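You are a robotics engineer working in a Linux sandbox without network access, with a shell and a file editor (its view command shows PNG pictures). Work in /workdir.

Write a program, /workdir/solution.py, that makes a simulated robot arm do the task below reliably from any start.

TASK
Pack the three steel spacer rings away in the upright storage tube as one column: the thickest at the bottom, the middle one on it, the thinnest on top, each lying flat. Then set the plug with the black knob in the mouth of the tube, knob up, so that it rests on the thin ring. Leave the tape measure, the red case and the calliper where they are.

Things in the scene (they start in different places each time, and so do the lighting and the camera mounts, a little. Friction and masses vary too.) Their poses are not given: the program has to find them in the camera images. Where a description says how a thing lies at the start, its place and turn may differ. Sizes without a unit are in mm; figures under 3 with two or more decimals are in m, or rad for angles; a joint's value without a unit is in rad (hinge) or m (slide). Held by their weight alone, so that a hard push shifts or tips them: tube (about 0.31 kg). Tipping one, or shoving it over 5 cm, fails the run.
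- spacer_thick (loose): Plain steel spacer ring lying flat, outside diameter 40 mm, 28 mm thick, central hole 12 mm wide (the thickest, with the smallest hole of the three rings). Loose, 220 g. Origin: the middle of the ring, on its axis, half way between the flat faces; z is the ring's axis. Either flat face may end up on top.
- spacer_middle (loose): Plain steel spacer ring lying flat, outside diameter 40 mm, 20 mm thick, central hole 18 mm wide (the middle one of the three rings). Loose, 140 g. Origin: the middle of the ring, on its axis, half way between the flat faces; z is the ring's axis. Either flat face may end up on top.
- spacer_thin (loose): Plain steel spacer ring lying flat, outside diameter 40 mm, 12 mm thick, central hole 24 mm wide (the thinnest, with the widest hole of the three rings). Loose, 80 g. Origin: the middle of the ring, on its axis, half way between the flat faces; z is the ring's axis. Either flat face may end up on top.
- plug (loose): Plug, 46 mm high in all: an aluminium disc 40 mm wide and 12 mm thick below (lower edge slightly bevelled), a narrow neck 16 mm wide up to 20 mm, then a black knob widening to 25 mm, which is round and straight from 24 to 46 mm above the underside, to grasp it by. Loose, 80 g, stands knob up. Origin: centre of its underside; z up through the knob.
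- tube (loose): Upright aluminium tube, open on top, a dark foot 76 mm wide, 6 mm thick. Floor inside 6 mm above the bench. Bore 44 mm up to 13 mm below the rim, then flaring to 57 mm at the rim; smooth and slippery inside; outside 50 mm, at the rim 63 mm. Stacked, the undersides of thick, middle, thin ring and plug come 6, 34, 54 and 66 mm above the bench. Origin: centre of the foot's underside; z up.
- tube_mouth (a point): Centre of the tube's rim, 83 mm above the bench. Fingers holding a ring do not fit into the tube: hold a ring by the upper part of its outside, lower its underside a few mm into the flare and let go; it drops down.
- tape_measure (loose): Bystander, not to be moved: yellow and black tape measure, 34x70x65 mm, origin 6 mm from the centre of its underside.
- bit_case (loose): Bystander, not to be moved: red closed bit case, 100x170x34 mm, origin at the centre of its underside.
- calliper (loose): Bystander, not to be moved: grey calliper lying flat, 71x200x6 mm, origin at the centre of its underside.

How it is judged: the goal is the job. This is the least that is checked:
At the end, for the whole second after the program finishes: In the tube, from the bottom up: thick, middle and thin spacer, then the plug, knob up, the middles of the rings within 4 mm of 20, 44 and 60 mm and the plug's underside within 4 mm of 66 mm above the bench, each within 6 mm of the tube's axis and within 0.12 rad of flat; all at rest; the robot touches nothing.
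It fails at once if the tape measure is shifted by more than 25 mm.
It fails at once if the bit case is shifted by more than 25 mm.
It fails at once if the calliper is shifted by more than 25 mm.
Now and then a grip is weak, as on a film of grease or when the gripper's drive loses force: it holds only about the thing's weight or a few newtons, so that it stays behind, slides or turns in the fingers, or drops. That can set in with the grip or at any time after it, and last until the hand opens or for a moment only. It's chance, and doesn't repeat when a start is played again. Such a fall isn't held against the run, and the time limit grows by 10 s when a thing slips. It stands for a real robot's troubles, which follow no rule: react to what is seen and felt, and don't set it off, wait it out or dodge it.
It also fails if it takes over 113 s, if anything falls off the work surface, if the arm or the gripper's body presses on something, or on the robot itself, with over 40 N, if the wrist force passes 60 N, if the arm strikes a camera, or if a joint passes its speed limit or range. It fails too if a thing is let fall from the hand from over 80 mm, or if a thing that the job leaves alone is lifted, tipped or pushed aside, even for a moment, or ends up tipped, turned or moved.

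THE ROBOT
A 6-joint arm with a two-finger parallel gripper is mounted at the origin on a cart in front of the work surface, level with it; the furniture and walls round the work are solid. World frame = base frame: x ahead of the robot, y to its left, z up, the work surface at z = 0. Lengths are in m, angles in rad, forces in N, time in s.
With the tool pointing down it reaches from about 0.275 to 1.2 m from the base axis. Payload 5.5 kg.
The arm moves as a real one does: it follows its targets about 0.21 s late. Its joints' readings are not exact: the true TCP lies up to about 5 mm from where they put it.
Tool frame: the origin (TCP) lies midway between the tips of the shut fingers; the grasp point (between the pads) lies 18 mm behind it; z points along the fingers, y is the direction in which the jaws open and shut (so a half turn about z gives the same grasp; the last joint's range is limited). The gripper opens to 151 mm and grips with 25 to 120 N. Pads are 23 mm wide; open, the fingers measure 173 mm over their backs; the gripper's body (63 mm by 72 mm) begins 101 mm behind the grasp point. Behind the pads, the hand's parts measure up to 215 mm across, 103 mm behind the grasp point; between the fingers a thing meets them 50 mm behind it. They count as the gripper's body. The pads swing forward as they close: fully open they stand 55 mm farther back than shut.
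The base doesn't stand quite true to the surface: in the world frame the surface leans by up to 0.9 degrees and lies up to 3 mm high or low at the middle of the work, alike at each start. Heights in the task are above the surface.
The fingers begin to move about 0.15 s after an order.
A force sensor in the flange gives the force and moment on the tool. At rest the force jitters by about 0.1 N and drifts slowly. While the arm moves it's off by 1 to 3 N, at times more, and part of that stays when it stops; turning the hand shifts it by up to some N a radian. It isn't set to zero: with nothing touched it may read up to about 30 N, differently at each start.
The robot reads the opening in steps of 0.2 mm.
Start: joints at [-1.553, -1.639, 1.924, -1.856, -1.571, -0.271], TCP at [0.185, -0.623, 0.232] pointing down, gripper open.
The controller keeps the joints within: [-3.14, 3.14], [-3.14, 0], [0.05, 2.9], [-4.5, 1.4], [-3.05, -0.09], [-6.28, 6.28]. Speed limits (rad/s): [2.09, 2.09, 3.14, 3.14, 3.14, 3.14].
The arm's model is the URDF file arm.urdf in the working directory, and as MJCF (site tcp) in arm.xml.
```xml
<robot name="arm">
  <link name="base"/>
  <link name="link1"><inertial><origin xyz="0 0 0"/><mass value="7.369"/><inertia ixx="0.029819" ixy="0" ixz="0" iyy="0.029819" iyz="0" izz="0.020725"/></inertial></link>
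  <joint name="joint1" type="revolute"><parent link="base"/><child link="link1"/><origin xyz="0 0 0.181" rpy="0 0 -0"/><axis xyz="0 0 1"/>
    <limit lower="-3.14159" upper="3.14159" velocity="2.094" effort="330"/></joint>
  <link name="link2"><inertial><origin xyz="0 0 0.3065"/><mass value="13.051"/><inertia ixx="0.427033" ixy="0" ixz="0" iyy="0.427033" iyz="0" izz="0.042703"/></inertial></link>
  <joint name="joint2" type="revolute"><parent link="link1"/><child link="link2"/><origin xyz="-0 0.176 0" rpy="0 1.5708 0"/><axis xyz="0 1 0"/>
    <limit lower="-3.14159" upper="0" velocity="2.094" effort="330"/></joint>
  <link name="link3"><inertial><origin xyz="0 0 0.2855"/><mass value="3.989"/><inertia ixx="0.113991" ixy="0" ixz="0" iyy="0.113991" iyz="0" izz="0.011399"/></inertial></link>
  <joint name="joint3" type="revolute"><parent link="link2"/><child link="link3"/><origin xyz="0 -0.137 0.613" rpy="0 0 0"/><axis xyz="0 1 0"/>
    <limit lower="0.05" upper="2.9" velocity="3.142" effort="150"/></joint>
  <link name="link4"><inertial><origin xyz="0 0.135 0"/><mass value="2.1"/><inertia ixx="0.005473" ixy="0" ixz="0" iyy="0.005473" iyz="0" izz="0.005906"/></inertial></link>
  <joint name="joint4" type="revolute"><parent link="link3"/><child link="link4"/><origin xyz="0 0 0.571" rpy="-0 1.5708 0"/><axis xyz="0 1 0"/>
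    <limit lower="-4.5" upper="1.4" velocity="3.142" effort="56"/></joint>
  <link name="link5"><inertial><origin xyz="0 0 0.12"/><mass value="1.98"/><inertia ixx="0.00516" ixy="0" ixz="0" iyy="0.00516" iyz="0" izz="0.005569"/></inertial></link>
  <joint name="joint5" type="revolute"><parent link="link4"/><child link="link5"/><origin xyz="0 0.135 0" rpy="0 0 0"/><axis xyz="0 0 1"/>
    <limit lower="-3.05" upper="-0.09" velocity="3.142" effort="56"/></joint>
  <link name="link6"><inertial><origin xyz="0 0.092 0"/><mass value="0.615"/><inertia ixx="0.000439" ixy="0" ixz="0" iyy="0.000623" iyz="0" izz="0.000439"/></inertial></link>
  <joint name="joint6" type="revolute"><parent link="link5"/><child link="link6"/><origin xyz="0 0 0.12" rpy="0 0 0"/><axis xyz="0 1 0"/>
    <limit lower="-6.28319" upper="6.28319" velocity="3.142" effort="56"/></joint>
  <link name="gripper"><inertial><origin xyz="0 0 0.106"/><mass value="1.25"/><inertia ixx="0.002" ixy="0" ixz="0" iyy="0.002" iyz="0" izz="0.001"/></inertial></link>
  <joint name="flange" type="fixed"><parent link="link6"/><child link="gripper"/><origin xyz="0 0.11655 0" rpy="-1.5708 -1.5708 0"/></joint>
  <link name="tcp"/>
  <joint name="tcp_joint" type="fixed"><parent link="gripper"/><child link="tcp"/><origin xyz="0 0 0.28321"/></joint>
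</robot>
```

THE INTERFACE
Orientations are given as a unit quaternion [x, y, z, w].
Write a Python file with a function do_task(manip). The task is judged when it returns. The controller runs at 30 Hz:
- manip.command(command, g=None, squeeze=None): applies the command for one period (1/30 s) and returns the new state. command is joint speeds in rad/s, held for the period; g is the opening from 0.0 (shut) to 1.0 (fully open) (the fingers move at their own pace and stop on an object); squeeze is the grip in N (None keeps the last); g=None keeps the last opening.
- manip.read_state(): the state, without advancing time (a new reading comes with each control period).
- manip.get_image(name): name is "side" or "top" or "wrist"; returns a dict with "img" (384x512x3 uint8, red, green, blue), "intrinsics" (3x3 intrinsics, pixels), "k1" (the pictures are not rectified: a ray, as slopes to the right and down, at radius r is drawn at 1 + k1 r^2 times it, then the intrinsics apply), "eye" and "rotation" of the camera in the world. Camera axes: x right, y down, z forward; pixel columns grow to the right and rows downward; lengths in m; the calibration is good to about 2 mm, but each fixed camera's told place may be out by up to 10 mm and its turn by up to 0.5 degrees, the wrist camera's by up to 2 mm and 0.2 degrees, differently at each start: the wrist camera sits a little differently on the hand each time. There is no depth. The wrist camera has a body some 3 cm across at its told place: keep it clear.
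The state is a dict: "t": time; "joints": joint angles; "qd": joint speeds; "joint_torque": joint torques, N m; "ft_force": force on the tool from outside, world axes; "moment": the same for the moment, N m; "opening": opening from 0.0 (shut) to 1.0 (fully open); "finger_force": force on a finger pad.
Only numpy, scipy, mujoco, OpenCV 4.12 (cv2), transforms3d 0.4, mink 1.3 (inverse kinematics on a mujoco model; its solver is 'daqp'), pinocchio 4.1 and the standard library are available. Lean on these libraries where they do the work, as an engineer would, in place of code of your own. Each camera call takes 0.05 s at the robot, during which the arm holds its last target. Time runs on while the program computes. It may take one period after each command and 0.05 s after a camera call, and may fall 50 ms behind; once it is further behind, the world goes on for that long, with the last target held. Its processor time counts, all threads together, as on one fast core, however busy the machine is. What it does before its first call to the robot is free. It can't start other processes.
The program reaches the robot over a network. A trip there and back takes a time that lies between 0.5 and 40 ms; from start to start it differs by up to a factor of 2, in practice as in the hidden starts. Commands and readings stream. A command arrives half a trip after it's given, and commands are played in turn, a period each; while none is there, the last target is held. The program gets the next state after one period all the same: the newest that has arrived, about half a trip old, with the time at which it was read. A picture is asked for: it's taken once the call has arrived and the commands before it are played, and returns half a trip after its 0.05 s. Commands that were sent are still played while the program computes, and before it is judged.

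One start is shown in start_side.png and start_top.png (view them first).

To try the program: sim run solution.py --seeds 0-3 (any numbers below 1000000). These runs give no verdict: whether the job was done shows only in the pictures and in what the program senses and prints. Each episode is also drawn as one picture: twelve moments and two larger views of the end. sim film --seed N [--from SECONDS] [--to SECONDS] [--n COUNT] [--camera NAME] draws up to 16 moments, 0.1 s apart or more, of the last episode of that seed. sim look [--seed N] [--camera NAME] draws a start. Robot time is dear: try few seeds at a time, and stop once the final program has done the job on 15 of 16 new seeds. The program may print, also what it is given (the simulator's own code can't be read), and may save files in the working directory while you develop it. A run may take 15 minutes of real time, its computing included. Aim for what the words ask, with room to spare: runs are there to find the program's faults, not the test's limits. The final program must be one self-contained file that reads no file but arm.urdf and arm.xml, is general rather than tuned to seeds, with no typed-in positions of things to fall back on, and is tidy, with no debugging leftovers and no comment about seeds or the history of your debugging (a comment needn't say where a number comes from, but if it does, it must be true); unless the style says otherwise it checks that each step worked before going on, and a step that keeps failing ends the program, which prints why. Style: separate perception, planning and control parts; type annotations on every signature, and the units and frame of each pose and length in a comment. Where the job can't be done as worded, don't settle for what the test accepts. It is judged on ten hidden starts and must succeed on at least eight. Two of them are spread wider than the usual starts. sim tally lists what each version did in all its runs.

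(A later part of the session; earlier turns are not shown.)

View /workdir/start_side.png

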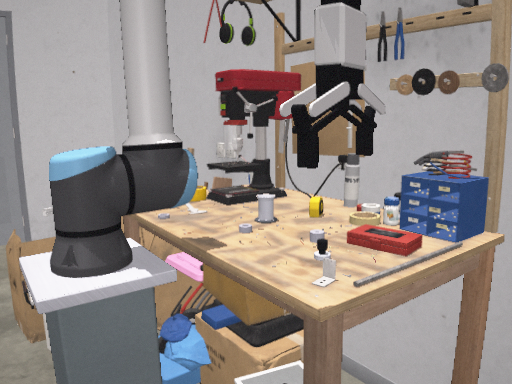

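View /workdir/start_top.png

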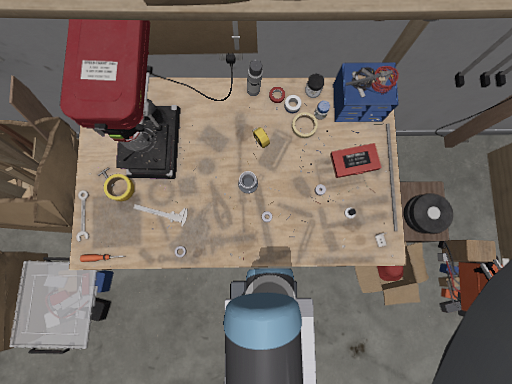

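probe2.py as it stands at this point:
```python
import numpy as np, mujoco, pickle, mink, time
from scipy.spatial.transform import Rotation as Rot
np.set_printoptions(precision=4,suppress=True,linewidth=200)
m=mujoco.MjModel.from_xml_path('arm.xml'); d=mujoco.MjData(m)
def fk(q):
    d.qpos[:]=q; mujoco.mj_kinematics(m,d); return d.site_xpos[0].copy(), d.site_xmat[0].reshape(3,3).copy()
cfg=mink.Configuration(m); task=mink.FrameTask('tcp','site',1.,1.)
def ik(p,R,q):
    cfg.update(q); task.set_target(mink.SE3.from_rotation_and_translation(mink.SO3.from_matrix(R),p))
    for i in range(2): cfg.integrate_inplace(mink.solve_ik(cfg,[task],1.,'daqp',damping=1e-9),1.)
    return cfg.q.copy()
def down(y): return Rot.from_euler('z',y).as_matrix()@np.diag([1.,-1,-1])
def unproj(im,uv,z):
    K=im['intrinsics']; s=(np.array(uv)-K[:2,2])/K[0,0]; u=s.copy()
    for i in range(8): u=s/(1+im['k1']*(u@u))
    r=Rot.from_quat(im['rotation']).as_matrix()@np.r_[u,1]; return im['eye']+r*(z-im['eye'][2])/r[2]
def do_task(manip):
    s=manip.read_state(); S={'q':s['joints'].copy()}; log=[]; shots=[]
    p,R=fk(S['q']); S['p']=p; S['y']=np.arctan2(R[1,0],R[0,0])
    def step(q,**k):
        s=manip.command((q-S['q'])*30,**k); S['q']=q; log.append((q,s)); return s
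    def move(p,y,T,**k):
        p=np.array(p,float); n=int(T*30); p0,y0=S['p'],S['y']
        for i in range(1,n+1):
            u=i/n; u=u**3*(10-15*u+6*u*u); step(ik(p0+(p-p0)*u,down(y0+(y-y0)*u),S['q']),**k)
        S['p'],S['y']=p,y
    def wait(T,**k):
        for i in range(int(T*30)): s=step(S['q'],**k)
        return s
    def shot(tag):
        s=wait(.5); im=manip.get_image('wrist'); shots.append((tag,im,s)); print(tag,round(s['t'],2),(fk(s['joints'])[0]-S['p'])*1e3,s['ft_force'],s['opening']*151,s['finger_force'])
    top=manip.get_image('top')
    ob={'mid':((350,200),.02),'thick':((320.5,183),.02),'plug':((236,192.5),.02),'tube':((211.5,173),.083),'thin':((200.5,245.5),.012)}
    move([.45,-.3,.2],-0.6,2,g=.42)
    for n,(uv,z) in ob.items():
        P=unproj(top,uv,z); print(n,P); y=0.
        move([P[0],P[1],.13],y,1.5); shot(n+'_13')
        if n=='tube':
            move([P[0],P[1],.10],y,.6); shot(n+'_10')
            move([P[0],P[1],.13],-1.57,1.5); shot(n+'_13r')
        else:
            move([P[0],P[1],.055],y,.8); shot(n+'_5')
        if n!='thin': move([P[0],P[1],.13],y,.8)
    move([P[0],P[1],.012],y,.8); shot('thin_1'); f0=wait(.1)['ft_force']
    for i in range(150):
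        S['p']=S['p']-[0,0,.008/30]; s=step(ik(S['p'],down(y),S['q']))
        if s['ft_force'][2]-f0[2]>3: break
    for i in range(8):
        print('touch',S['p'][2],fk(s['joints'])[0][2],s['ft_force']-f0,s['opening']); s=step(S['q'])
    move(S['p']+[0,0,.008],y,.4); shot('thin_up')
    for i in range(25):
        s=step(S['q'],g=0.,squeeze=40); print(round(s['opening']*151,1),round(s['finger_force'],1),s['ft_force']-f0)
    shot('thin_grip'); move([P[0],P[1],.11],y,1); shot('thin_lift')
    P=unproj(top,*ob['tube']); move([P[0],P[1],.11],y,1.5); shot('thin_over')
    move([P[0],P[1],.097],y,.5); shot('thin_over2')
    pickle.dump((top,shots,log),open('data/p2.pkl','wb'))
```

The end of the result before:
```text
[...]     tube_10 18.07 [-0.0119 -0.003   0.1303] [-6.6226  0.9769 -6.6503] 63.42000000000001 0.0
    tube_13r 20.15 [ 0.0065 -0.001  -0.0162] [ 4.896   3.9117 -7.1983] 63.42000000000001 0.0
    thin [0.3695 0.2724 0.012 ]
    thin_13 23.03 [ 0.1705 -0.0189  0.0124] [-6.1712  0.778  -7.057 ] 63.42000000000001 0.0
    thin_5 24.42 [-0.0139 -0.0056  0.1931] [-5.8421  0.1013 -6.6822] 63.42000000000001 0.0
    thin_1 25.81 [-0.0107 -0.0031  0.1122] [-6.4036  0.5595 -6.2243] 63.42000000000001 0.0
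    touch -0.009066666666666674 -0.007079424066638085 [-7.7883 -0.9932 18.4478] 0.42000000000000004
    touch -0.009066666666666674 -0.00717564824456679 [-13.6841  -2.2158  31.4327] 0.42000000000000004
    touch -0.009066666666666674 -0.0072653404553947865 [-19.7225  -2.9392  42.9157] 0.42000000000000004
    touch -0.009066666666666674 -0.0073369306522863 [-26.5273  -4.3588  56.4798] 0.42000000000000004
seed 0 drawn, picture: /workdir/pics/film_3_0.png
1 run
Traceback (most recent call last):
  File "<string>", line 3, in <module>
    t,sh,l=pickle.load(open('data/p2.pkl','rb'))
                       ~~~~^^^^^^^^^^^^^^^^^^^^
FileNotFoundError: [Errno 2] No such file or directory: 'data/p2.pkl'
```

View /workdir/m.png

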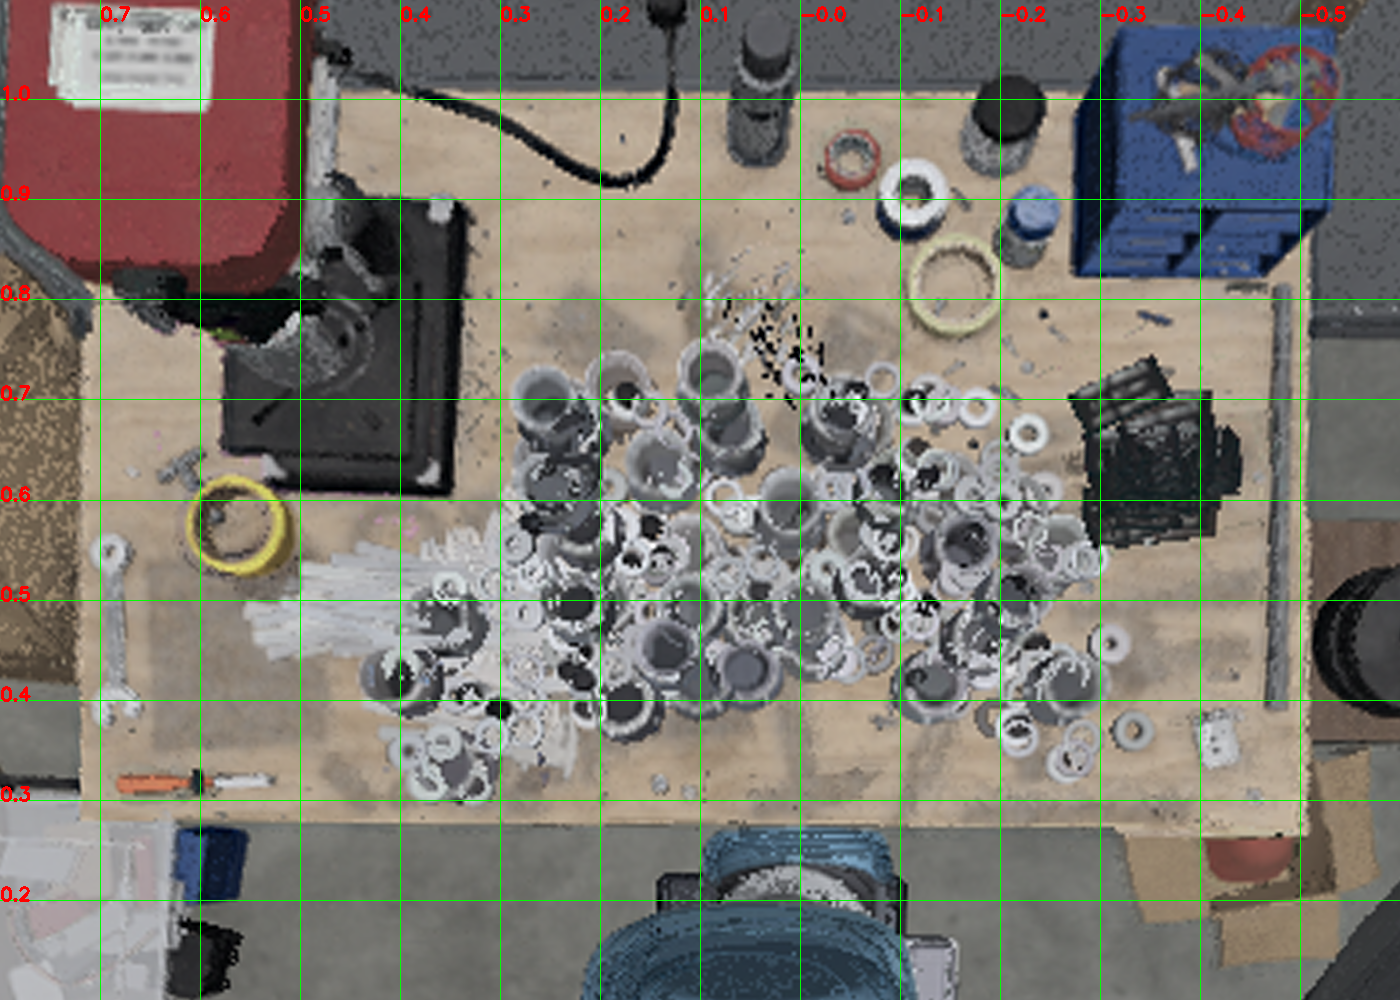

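```bash
cd /workdir; python - <<'E'
s=open('probe2.py').read()
a=s.index("    move([P[0],P[1],.012]"); b=s.index("    move(S['p']+[0,0,.008]")
s=s[:a]+"""    pickle.dump((top,shots,log),open('data/p2.pkl','wb'))
    move([P[0],P[1],-.004],y,1.); shot('thin_1'); f0=wait(.1)['ft_force']
    for i in range(150):
        S['p']=S['p']-[0,0,.0015/30]; s=step(ik(S['p'],down(y),S['q']))
        if s['ft_force'][2]-f0[2]>1.5: break
    print('touch',S['p'][2],fk(s['joints'])[0][2],s['ft_force']-f0,s['opening']); S['p']=S['p']+[0,0,.001]; s=step(ik(S['p'],down(y),S['q']))
"""+s[b:]
s=s.replace("-0.6,2,g","-0.6,2.5,g")
open('probe2.py','w').write(s)
E
sim run probe2.py --seeds 0
cat > mont.py <<'E'
import pickle,cv2,numpy as np
t,sh,l=pickle.load(open('data/p2.pkl','rb'))
c=[cv2.resize(s[1]['img'][50:270,140:360],None,fx=1.8,fy=1.8,interpolation=cv2.INTER_CUBIC) for s in sh]
for i,s in zip(c,sh): cv2.putText(i,s[0],(5,20),0,.6,(255,0,0),2)
while len(c)%5: c.append(c[0]*0)
cv2.imwrite('m.png',np.vstack([np.hstack(c[i:i+5]) for i in range(0,len(c),5)])[...,::-1])
E
python mont.py
```

View /workdir/m.png

```text
seed 0: ran (37.4 s)
  peaks (forces smoothed over 0.04 s; joint_speed as a share of its limit): {'wrist_N': 11.77, 'joint_speed': 0.91}
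  printed:
    mid [ 0.5355 -0.2763  0.02  ]
    mid_13 4.57 [-0.0584 -0.0122  0.042 ] [-6.5866 -0.1811 -7.8158] 63.42000000000001 0.0
    mid_5 5.95 [-0.0098  0.0089  0.1925] [-6.1451  0.001  -7.4207] 63.42000000000001 0.0
    thick [ 0.5994 -0.1693  0.02  ]
    thick_13 8.84 [-0.0408 -0.0677  0.0009] [-6.6605 -0.0289 -7.3358] 63.42000000000001 0.0
    thick_5 10.22 [-0.0111  0.0089  0.1918] [-6.873   0.2665 -6.6957] 63.42000000000001 0.0
    plug [0.5633 0.1453 0.02  ]
    plug_13 13.11 [ 0.03   -0.2041  0.0001] [-6.0039 -0.2122 -7.245 ] 63.42000000000001 0.0
    plug_5 14.49 [-0.0153 -0.      0.1909] [-6.695  -0.1437 -7.1159] 63.42000000000001 0.0
    tube [0.6233 0.2296 0.083 ]
    tube_13 17.38 [-0.0394 -0.056  -0.0013] [-6.4379 -0.5118 -7.1197] 63.42000000000001 0.0
    tube_10 18.57 [-0.008   0.0002  0.1326] [-6.616  -0.4962 -6.7375] 63.42000000000001 0.0
    tube_13r 20.65 [ 0.002   0.0001 -0.0197] [ 5.4588  3.4487 -7.866 ] 63.42000000000001 0.0
    thin [0.3695 0.2724 0.012 ]
    thin_13 23.53 [ 0.1688 -0.0202  0.0104] [-6.4324  1.3767 -7.3975] 63.42000000000001 0.0
    thin_5 24.92 [-0.0129 -0.0041  0.1945] [-7.1904  1.1498 -7.1072] 63.42000000000001 0.0
    thin_1 26.51 [-0.0066 -0.0032  0.0968] [-6.775   0.0837 -7.5755] 63.42000000000001 0.0
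    touch -0.00729999999999998 -0.006929560313284178 [-0.4643  0.4264  3.1575] 0.42000000000000004
    thin_up 29.82 [ 0.0119  0.0039 -0.0664] [-6.3467  1.092  -7.7674] 63.42000000000001 0.0
    63.4 0.0 [ 0.4877  0.8957 -0.596 ]
    63.4 0.0 [ 0.4056  1.1936 -0.2816]
    63.4 0.0 [ 0.557   0.8052 -0.2986]
    63.4 0.0 [ 0.2371  0.6174 -0.2729]
    63.4 0.0 [ 0.6024  0.8467 -0.3216]
    62.0 0.0 [ 0.471   0.5175 -0.66  ]
    57.1 0.0 [ 0.5265  0.8696 -0.5795]
    51.8 0.0 [ 0.5946  0.9331 -0.5822]
    46.3 0.0 [ 0.4011  0.7465 -0.7032]
    41.1 0.0 [ 0.9311  1.2502 -0.1727]
    37.0 38.8 [-3.3858 -0.2692 22.1667]
    36.8 39.9 [-0.5745  0.4083  6.7916]
    36.8 40.0 [-0.1304  0.5694  7.7514]
    36.8 40.0 [-0.1291  0.569   7.7873]
    36.8 40.0 [-0.2583  0.4028  7.6611]
    36.8 40.0 [-0.2202  0.5092  7.9988]
    36.8 40.0 [-0.3505  0.5044  7.4822]
    36.8 40.0 [-0.403   0.4833  7.4124]
    36.8 40.0 [-0.0869  0.502   7.7205]
    36.8 40.0 [-0.3453  0.3239  7.5965]
    36.8 40.0 [-0.2295  0.4603  7.7564]
    36.8 40.0 [-0.1065  0.5945  7.7286]
    36.8 40.0 [-0.1098  0.4488  7.5995]
    36.8 40.0 [-0.2151  0.5506  7.4651]
    36.8 40.0 [-0.4453  0.6486  7.8229]
    thin_grip 31.24 [0.5653 0.1431 0.442 ] [-6.9873  0.8598  0.0188] 36.791730769230774 39.96254785131896
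    thin_lift 32.83 [-0.0399 -0.0088 -0.2444] [-6.642  -0.0062 -7.4959] 36.791730769230774 40.79704263189342
    thin_over 34.91 [-0.2381  0.0209 -0.0792] [-6.3387  0.9326 -7.5457] 36.791730769230774 40.79689915641211
    thin_over2 36.0 [-0.0805 -0.0066  0.0015] [-7.0632  0.3605 -7.0844] 36.791730769230774 40.79667123500258
seed 0 drawn, picture: /workdir/pics/film_4_0.png
1 run
```

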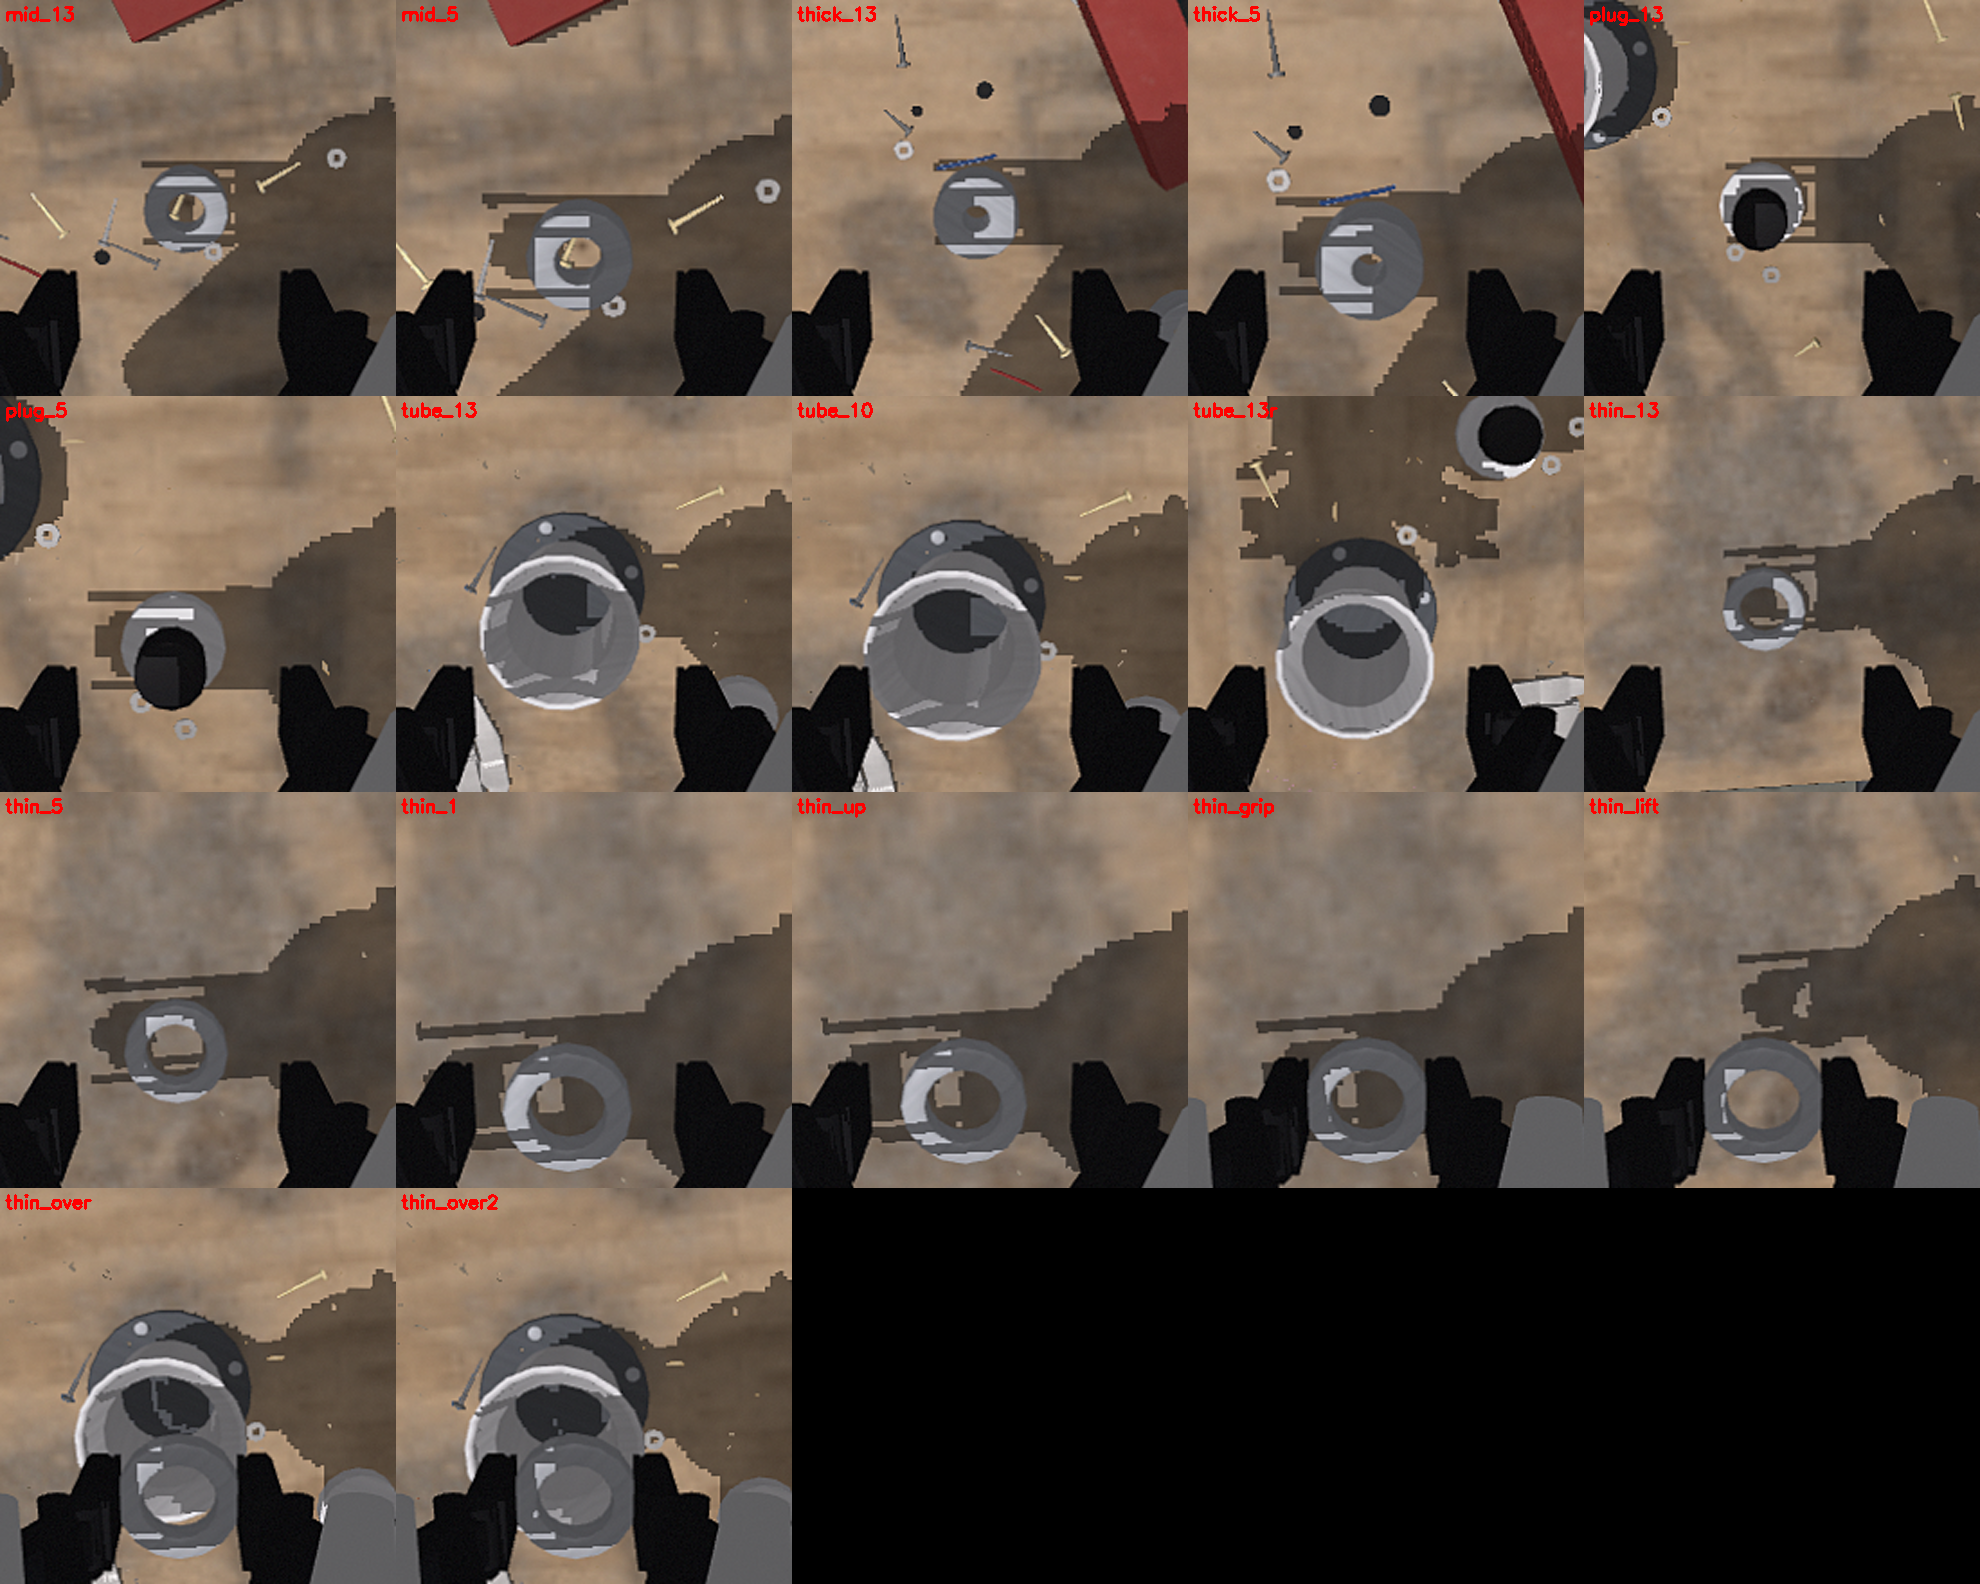

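```bash
cd /workdir; cat > mont2.py <<'E'
import pickle,cv2,numpy as np
t,sh,l=pickle.load(open('data/p2.pkl','rb'))
def ch(i):
    i=i.astype('f4'); c=(i[...,2]-i[...,0])/(i[...,2]+i[...,0]+10); return np.clip((c+.3)*255/.4,0,255).astype('u1')
c=[cv2.resize(ch(s[1]['img'])[50:270,140:360],None,fx=1.8,fy=1.8,interpolation=cv2.INTER_NEAREST) for s in sh]
while len(c)%5: c.append(c[0]*0)
c[-1]=cv2.resize(ch(t['img'])[90:288,180:378],None,fx=2,fy=2,interpolation=cv2.INTER_NEAREST)
cv2.imwrite('m.png',np.vstack([np.hstack(c[i:i+5]) for i in range(0,len(c),5)]))
i=sh[14][1]['img']; j=sh[6][1]['img']
cv2.imwrite('m2.png',np.vstack([cv2.resize(((a[b:b+110,160:330]/255.)**.6*255).astype('u1'),None,fx=7,fy=7,interpolation=cv2.INTER_NEAREST) for a,b in((i,170),(j,140))])[...,::-1])
E
python mont2.py
```

View /workdir/m.png

View /workdir/m2.png

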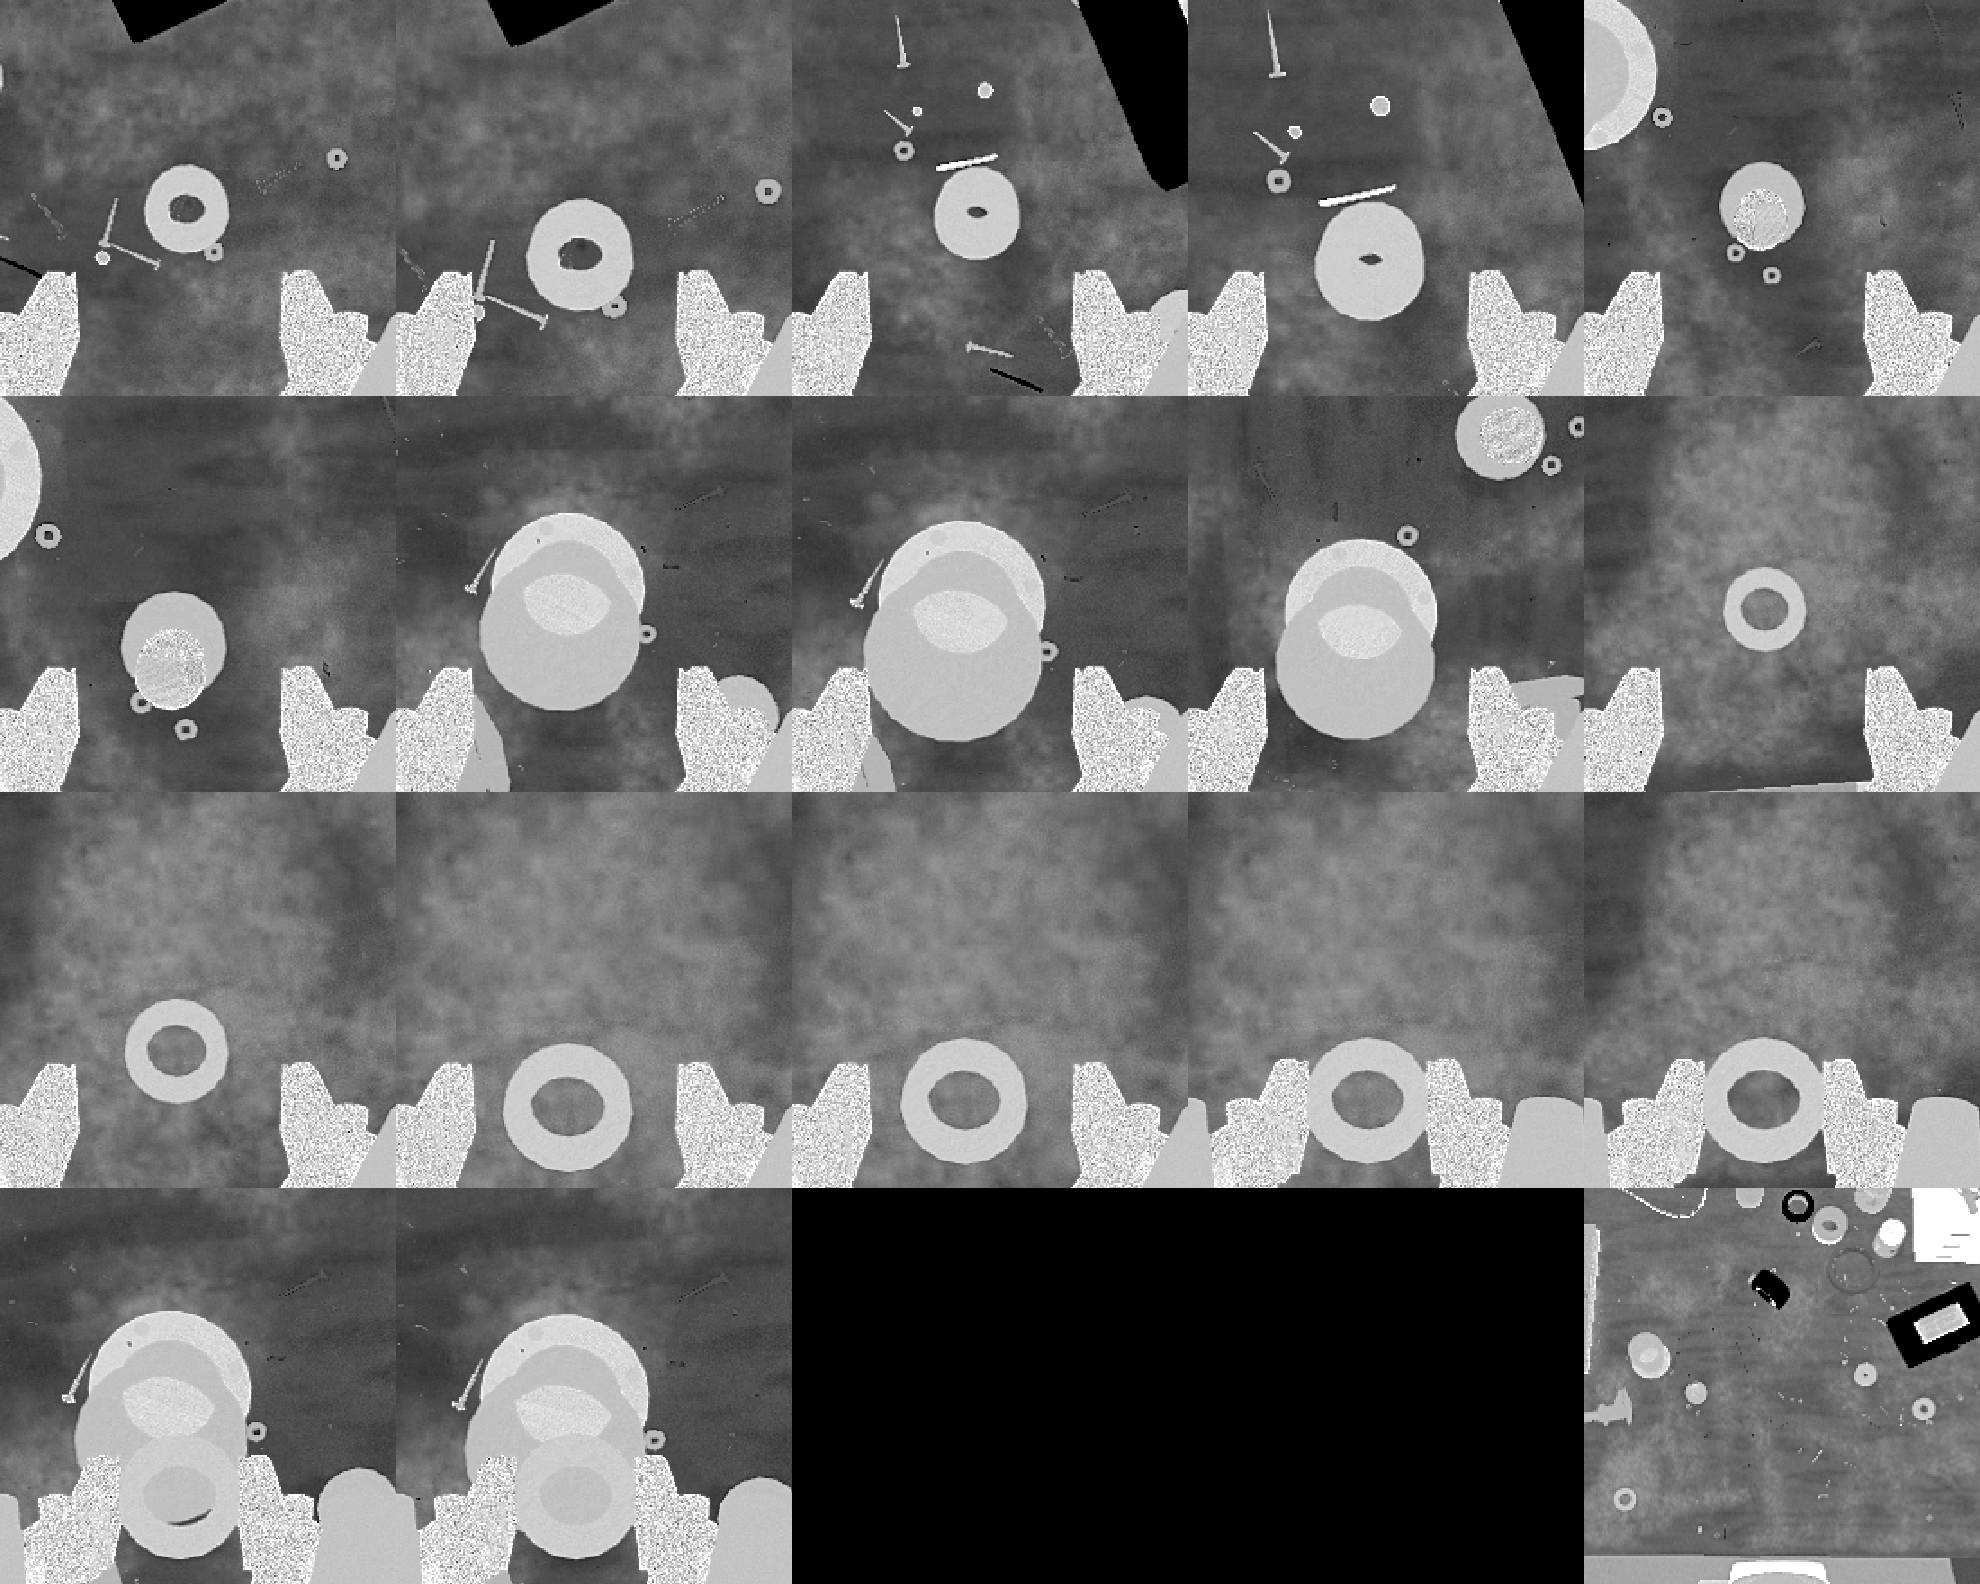

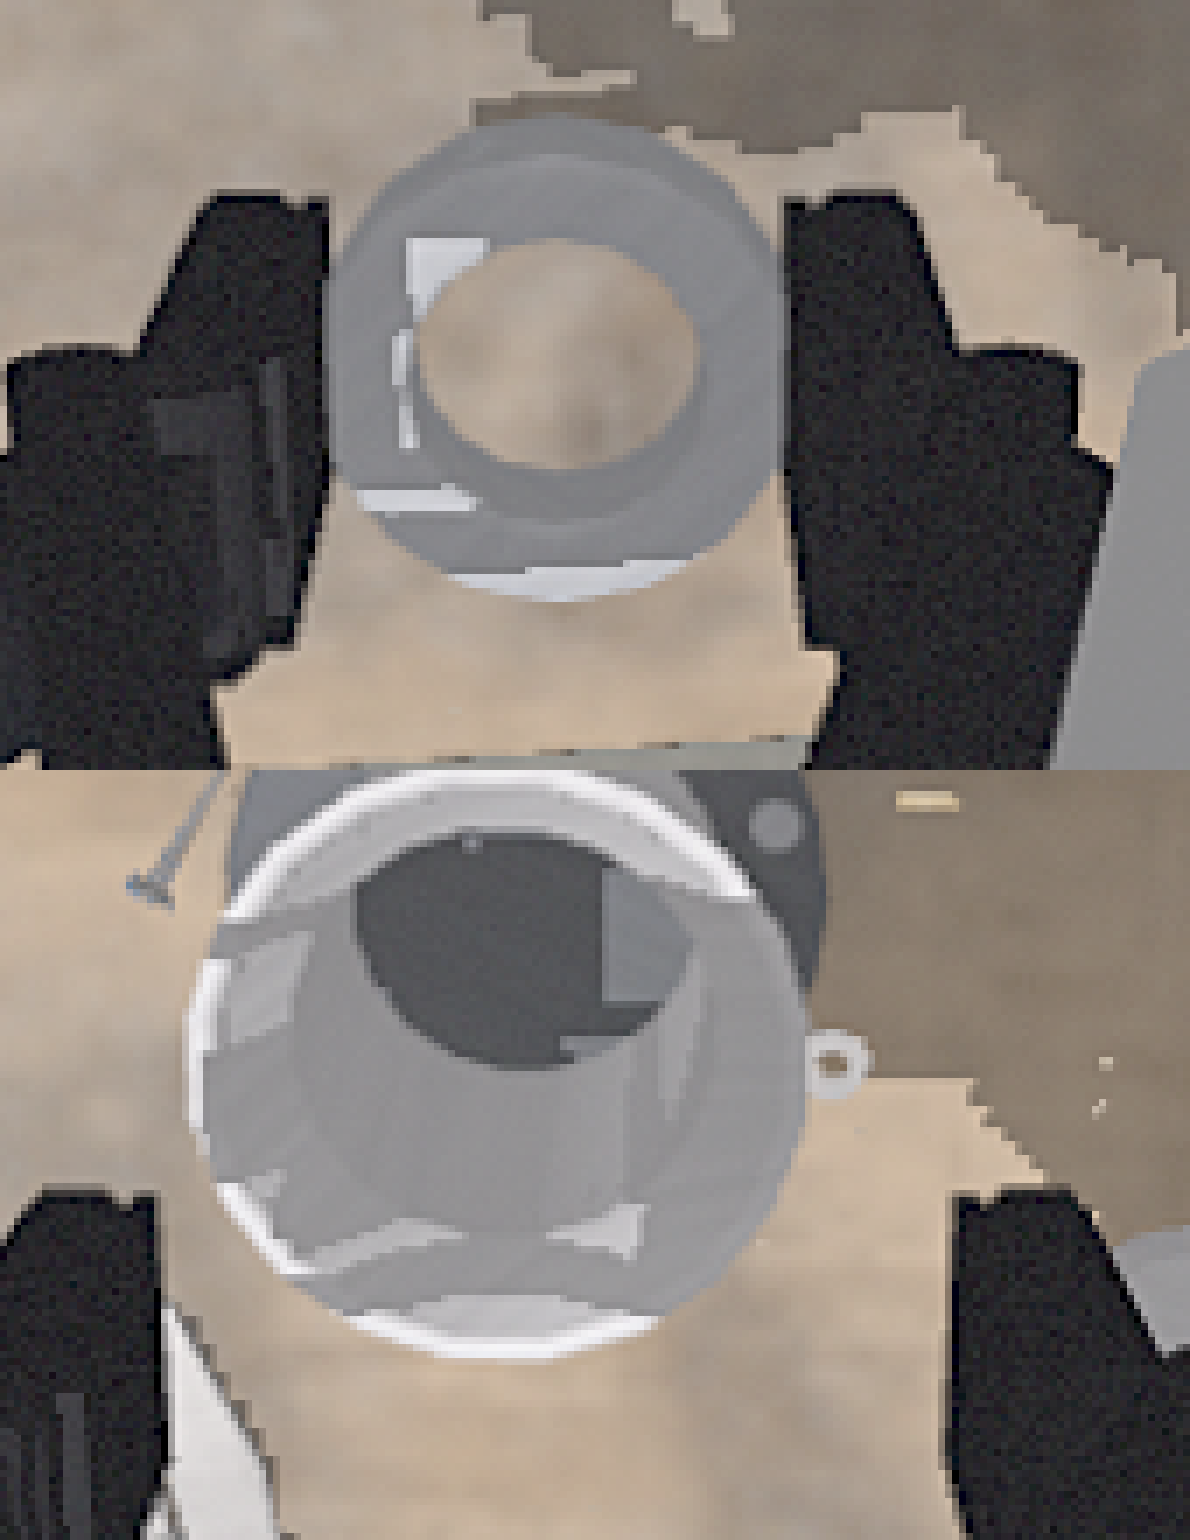

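```bash
cd /workdir; cat > fit0.py <<'E'
import pickle,cv2,numpy as np,time
from scipy.optimize import least_squares
from scipy.ndimage import map_coordinates
from probe2 import *
t,sh,l=pickle.load(open('data/p2.pkl','rb')); S={s[0]:s for s in sh}
for n,im,s in sh[::3]:
    p,R=fk(s['joints']); print(n,R.T@(im['eye']-p)*1e3,Rot.from_matrix(R.T@Rot.from_quat(im['rotation']).as_matrix()).as_rotvec())
def rays(im,uv):
    K=im['intrinsics']; s=(uv-K[:2,2])/K[0,0]; u=s.copy()
    for i in range(6): u=s/(1+im['k1']*(u*u).sum(1,keepdims=True))
    return np.c_[u,np.ones(len(u))]@Rot.from_quat(im['rotation']).as_matrix().T
def edges(im):
    i=im['img'].astype('f4'); w=i[...,0]-i[...,2]+.03*i[...,0]
    c=(i[...,0]-i[...,2])/(i[...,2]+i[...,0]+10); m=((c<.025)|(i.max(2)<25)).astype('u1')
    P=np.vstack([k[:,0] for k in cv2.findContours(m,cv2.RETR_LIST,cv2.CHAIN_APPROX_NONE)[0] if len(k)>12])
    b=cv2.GaussianBlur(m.astype('f4'),(0,0),1.5); n=-np.c_[cv2.Sobel(b,5,1,0)[P[:,1],P[:,0]],cv2.Sobel(b,5,0,1)[P[:,1],P[:,0]]]; n/=np.linalg.norm(n,axis=1,keepdims=True)+1e-9
    o=np.arange(-1.75,2.8,.25); Q=P[:,None]+o[:,None]*n[:,None]
    pr=map_coordinates(w,[Q[...,1],Q[...,0]],order=1); g=np.diff(pr,axis=1); g=np.maximum(g-.3*g.max(1,keepdims=True),0)
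    off=(g*(o[1:]-.125)).sum(1)/(g.sum(1)+1e-9)
    return P+n*off[:,None],n
M={'thin':([(.02,0,.012)],.012),'mid':([(.02,0,.02)],.009),'thick':([(.02,0,.028)],.006),'plug':([(.02,0.001,.012),(.0125,.024,.046)],0),'tube':([(.038,0,.006),(.0315,.083,.083)],0)}
def sdf(k,x,eye,D):
    seg,hole=M[k]; s=D[:,:2]/D[:,2:]; a=eye[:2]-x[:2]+s*(x[2]-eye[2]); h=-(a*s).sum(1)/(s*s).sum(1)
    r=lambda h:np.linalg.norm(a+s*np.reshape(h,(-1,1)),axis=1)
    d=np.min([r(np.clip(h,h0,h1))-R-x[3+j] for j,(R,h0,h1) in enumerate(seg)],0)
    if hole: d=np.maximum(d,hole+x[4]-np.maximum(r(0),r(seg[0][2])))
    return d
P0={'mid':[.5355,-.2763],'thick':[.5994,-.1693],'plug':[.5633,.1453],'tube':[.6233,.2296],'thin':[.3695,.2724]}
def fit(k,names,free):
    E=[(S[n][1]['eye'],rays(S[n][1],edges(S[n][1])[0])) for n in names]
    x=np.r_[P0[k],0,0,0]
    for gate in (.008,.004,.002,.001):
        sel=[(e,D[abs(sdf(k,x,e,D))<gate]) for e,D in E]
        f=lambda y:np.concatenate([sdf(k,np.r_[y,x[len(y):]],e,D) for e,D in sel])*1e3
        r=least_squares(f,x[:free if gate<.003 else 2],loss='cauchy',f_scale=gate*200,x_scale=1e-3); x[:len(r.x)]=r.x
    print(k,names,(x*1e3).round(2),len(r.fun),r.fun.std().round(3))
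for k in P0:
    ns=[n for n in S if n.startswith(k+'_') and n not in('thin_grip','thin_lift','thin_over','thin_over2')]
    for n in ns: fit(k,[n],3)
    fit(k,[n for n in ns if n[-1]!='r'],5)
E
python fit0.py
```

```text
mid_13 [  82.9384    5.2839 -222.5711] [-0.2436 -0.2442  1.5579]
thick_5 [  82.9233    5.2994 -222.5317] [-0.2436 -0.2442  1.5581]
tube_13 [  82.9341    5.2812 -222.5824] [-0.2436 -0.2442  1.5581]
thin_13 [  82.881     5.2944 -222.5779] [-0.2436 -0.2443  1.5581]
thin_up [  82.922     5.2973 -222.5961] [-0.2436 -0.2443  1.558 ]
thin_over [  82.9749    5.3015 -222.5813] [-0.2436 -0.2443  1.558 ]
mid ['mid_13'] [ 534.47 -276.31   -7.05    0.      0.  ] 178 0.344
mid ['mid_5'] [ 534.17 -276.33   -6.29    0.      0.  ] 226 0.32
mid ['mid_13', 'mid_5'] [ 535.35 -276.39   -2.59   -0.3     0.35] 407 0.287
thick ['thick_13'] [ 597.37 -168.66   -7.74    0.      0.  ] 168 0.261
thick ['thick_5'] [ 597.17 -168.71   -6.98    0.      0.  ] 210 0.31
thick ['thick_13', 'thick_5'] [ 598.37 -168.76   -3.27   -0.29    0.34] 378 0.258
plug ['plug_13'] [564.06 149.42  -5.12   0.     0.  ] 122 0.339
plug ['plug_5'] [563.85 149.35  -5.2    0.     0.  ] 178 0.292
plug ['plug_13', 'plug_5'] [564.59 149.27  -1.77  -0.07  -0.74] 303 0.261
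tube ['tube_13'] [627.94 237.13  -5.27   0.     0.  ] 289 0.235
tube ['tube_10'] [627.94 237.04  -4.92   0.     0.  ] 327 0.269
tube ['tube_13r'] [630.13 237.47  -4.69   0.     0.  ] 295 0.248
tube ['tube_13', 'tube_10'] [629.23 236.89  -0.26  -0.63  -0.71] 614 0.238
thin ['thin_13'] [365.81 275.72  -6.04   0.     0.  ] 205 0.309
thin ['thin_5'] [365.3  275.75  -6.49   0.     0.  ] 248 0.316
thin ['thin_1'] [364.68 275.69  -6.5    0.     0.  ] 308 0.347
thin ['thin_up'] [364.77 275.69  -6.56   0.     0.  ] 299 0.357
thin ['thin_13', 'thin_5', 'thin_1', 'thin_up'] [366.9  275.39  -0.85  -0.54   0.27] 1069 0.286
```

```bash
cd /workdir; python -c "
import pickle,cv2,numpy as np
o=pickle.load(open('data/p1.pkl','rb'));t,sh,l=pickle.load(open('data/p2.pkl','rb'))
a=cv2.resize(o['side']['img'][50:210,180:320],None,fx=6,fy=6,interpolation=cv2.INTER_CUBIC)
b=cv2.resize(o['top']['img'][30:190,60:200],None,fx=6,fy=6,interpolation=cv2.INTER_CUBIC)
c=np.hstack([sh[5][1]['img'],sh[7][1]['img'],sh[8][1]['img'],np.zeros((384,144,3),'u1')])
cv2.imwrite('m.png',(255*(np.vstack([np.hstack([a,b]),c])[...,::-1]/255)**.7).astype('u1'))"
```

View /workdir/m.png

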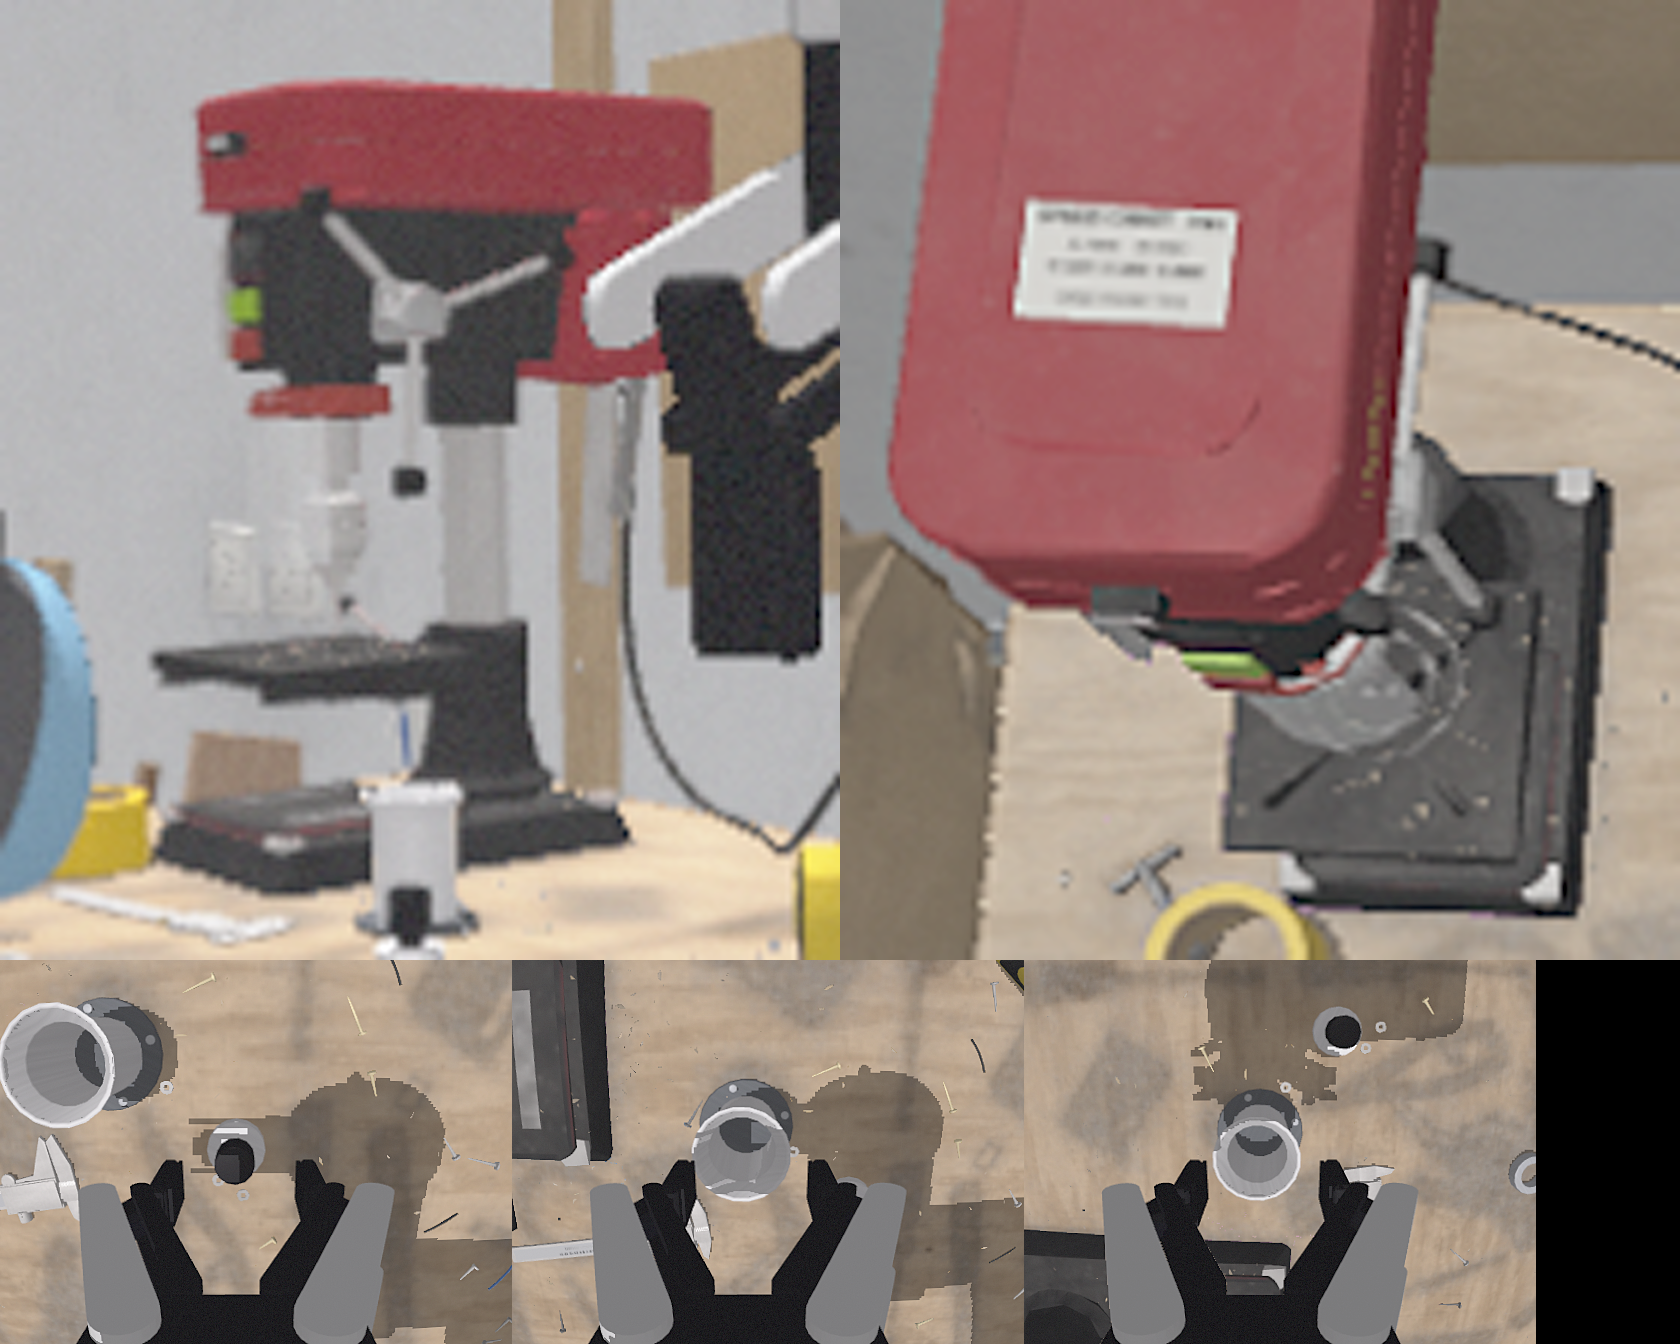

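```bash
cd /workdir; cat > tri.py <<'E'
import pickle,numpy as np
from probe2 import *
o=pickle.load(open('data/p1.pkl','rb'))
def tri(a,b):
    A=0;B=0
    for im,uv in((o['side'],(180+a[0]/6,50+a[1]/6)),(o['top'],(60+(b[0]-840)/6,30+b[1]/6))):
        d=unproj(im,uv,im['eye'][2]+(1 if 0 else -1))-im['eye']; d/=np.linalg.norm(d); P=np.eye(3)-np.outer(d,d); A=A+P;B=B+P@im['eye']
    return np.linalg.solve(A,B)
print('low knob',tri((408,482),(1485,608)),'front knob',tri((315,200),(1365,612)),'green',tri((240,305),(1225,662)),'latch',tri((215,143),(1130,600)),'table corner',tri((265,665),(1520,858)),'cover',tri((300,90),(1330,560)))
E
python tri.py
```

```text
low knob [0.7169 0.3525 0.249 ] front knob [0.6553 0.3584 0.4283] green [0.6499 0.4424 0.366 ] latch [0.6414 0.4457 0.4706] table corner [0.6053 0.3548 0.1398] cover [0.6506 0.3551 0.4961]
```

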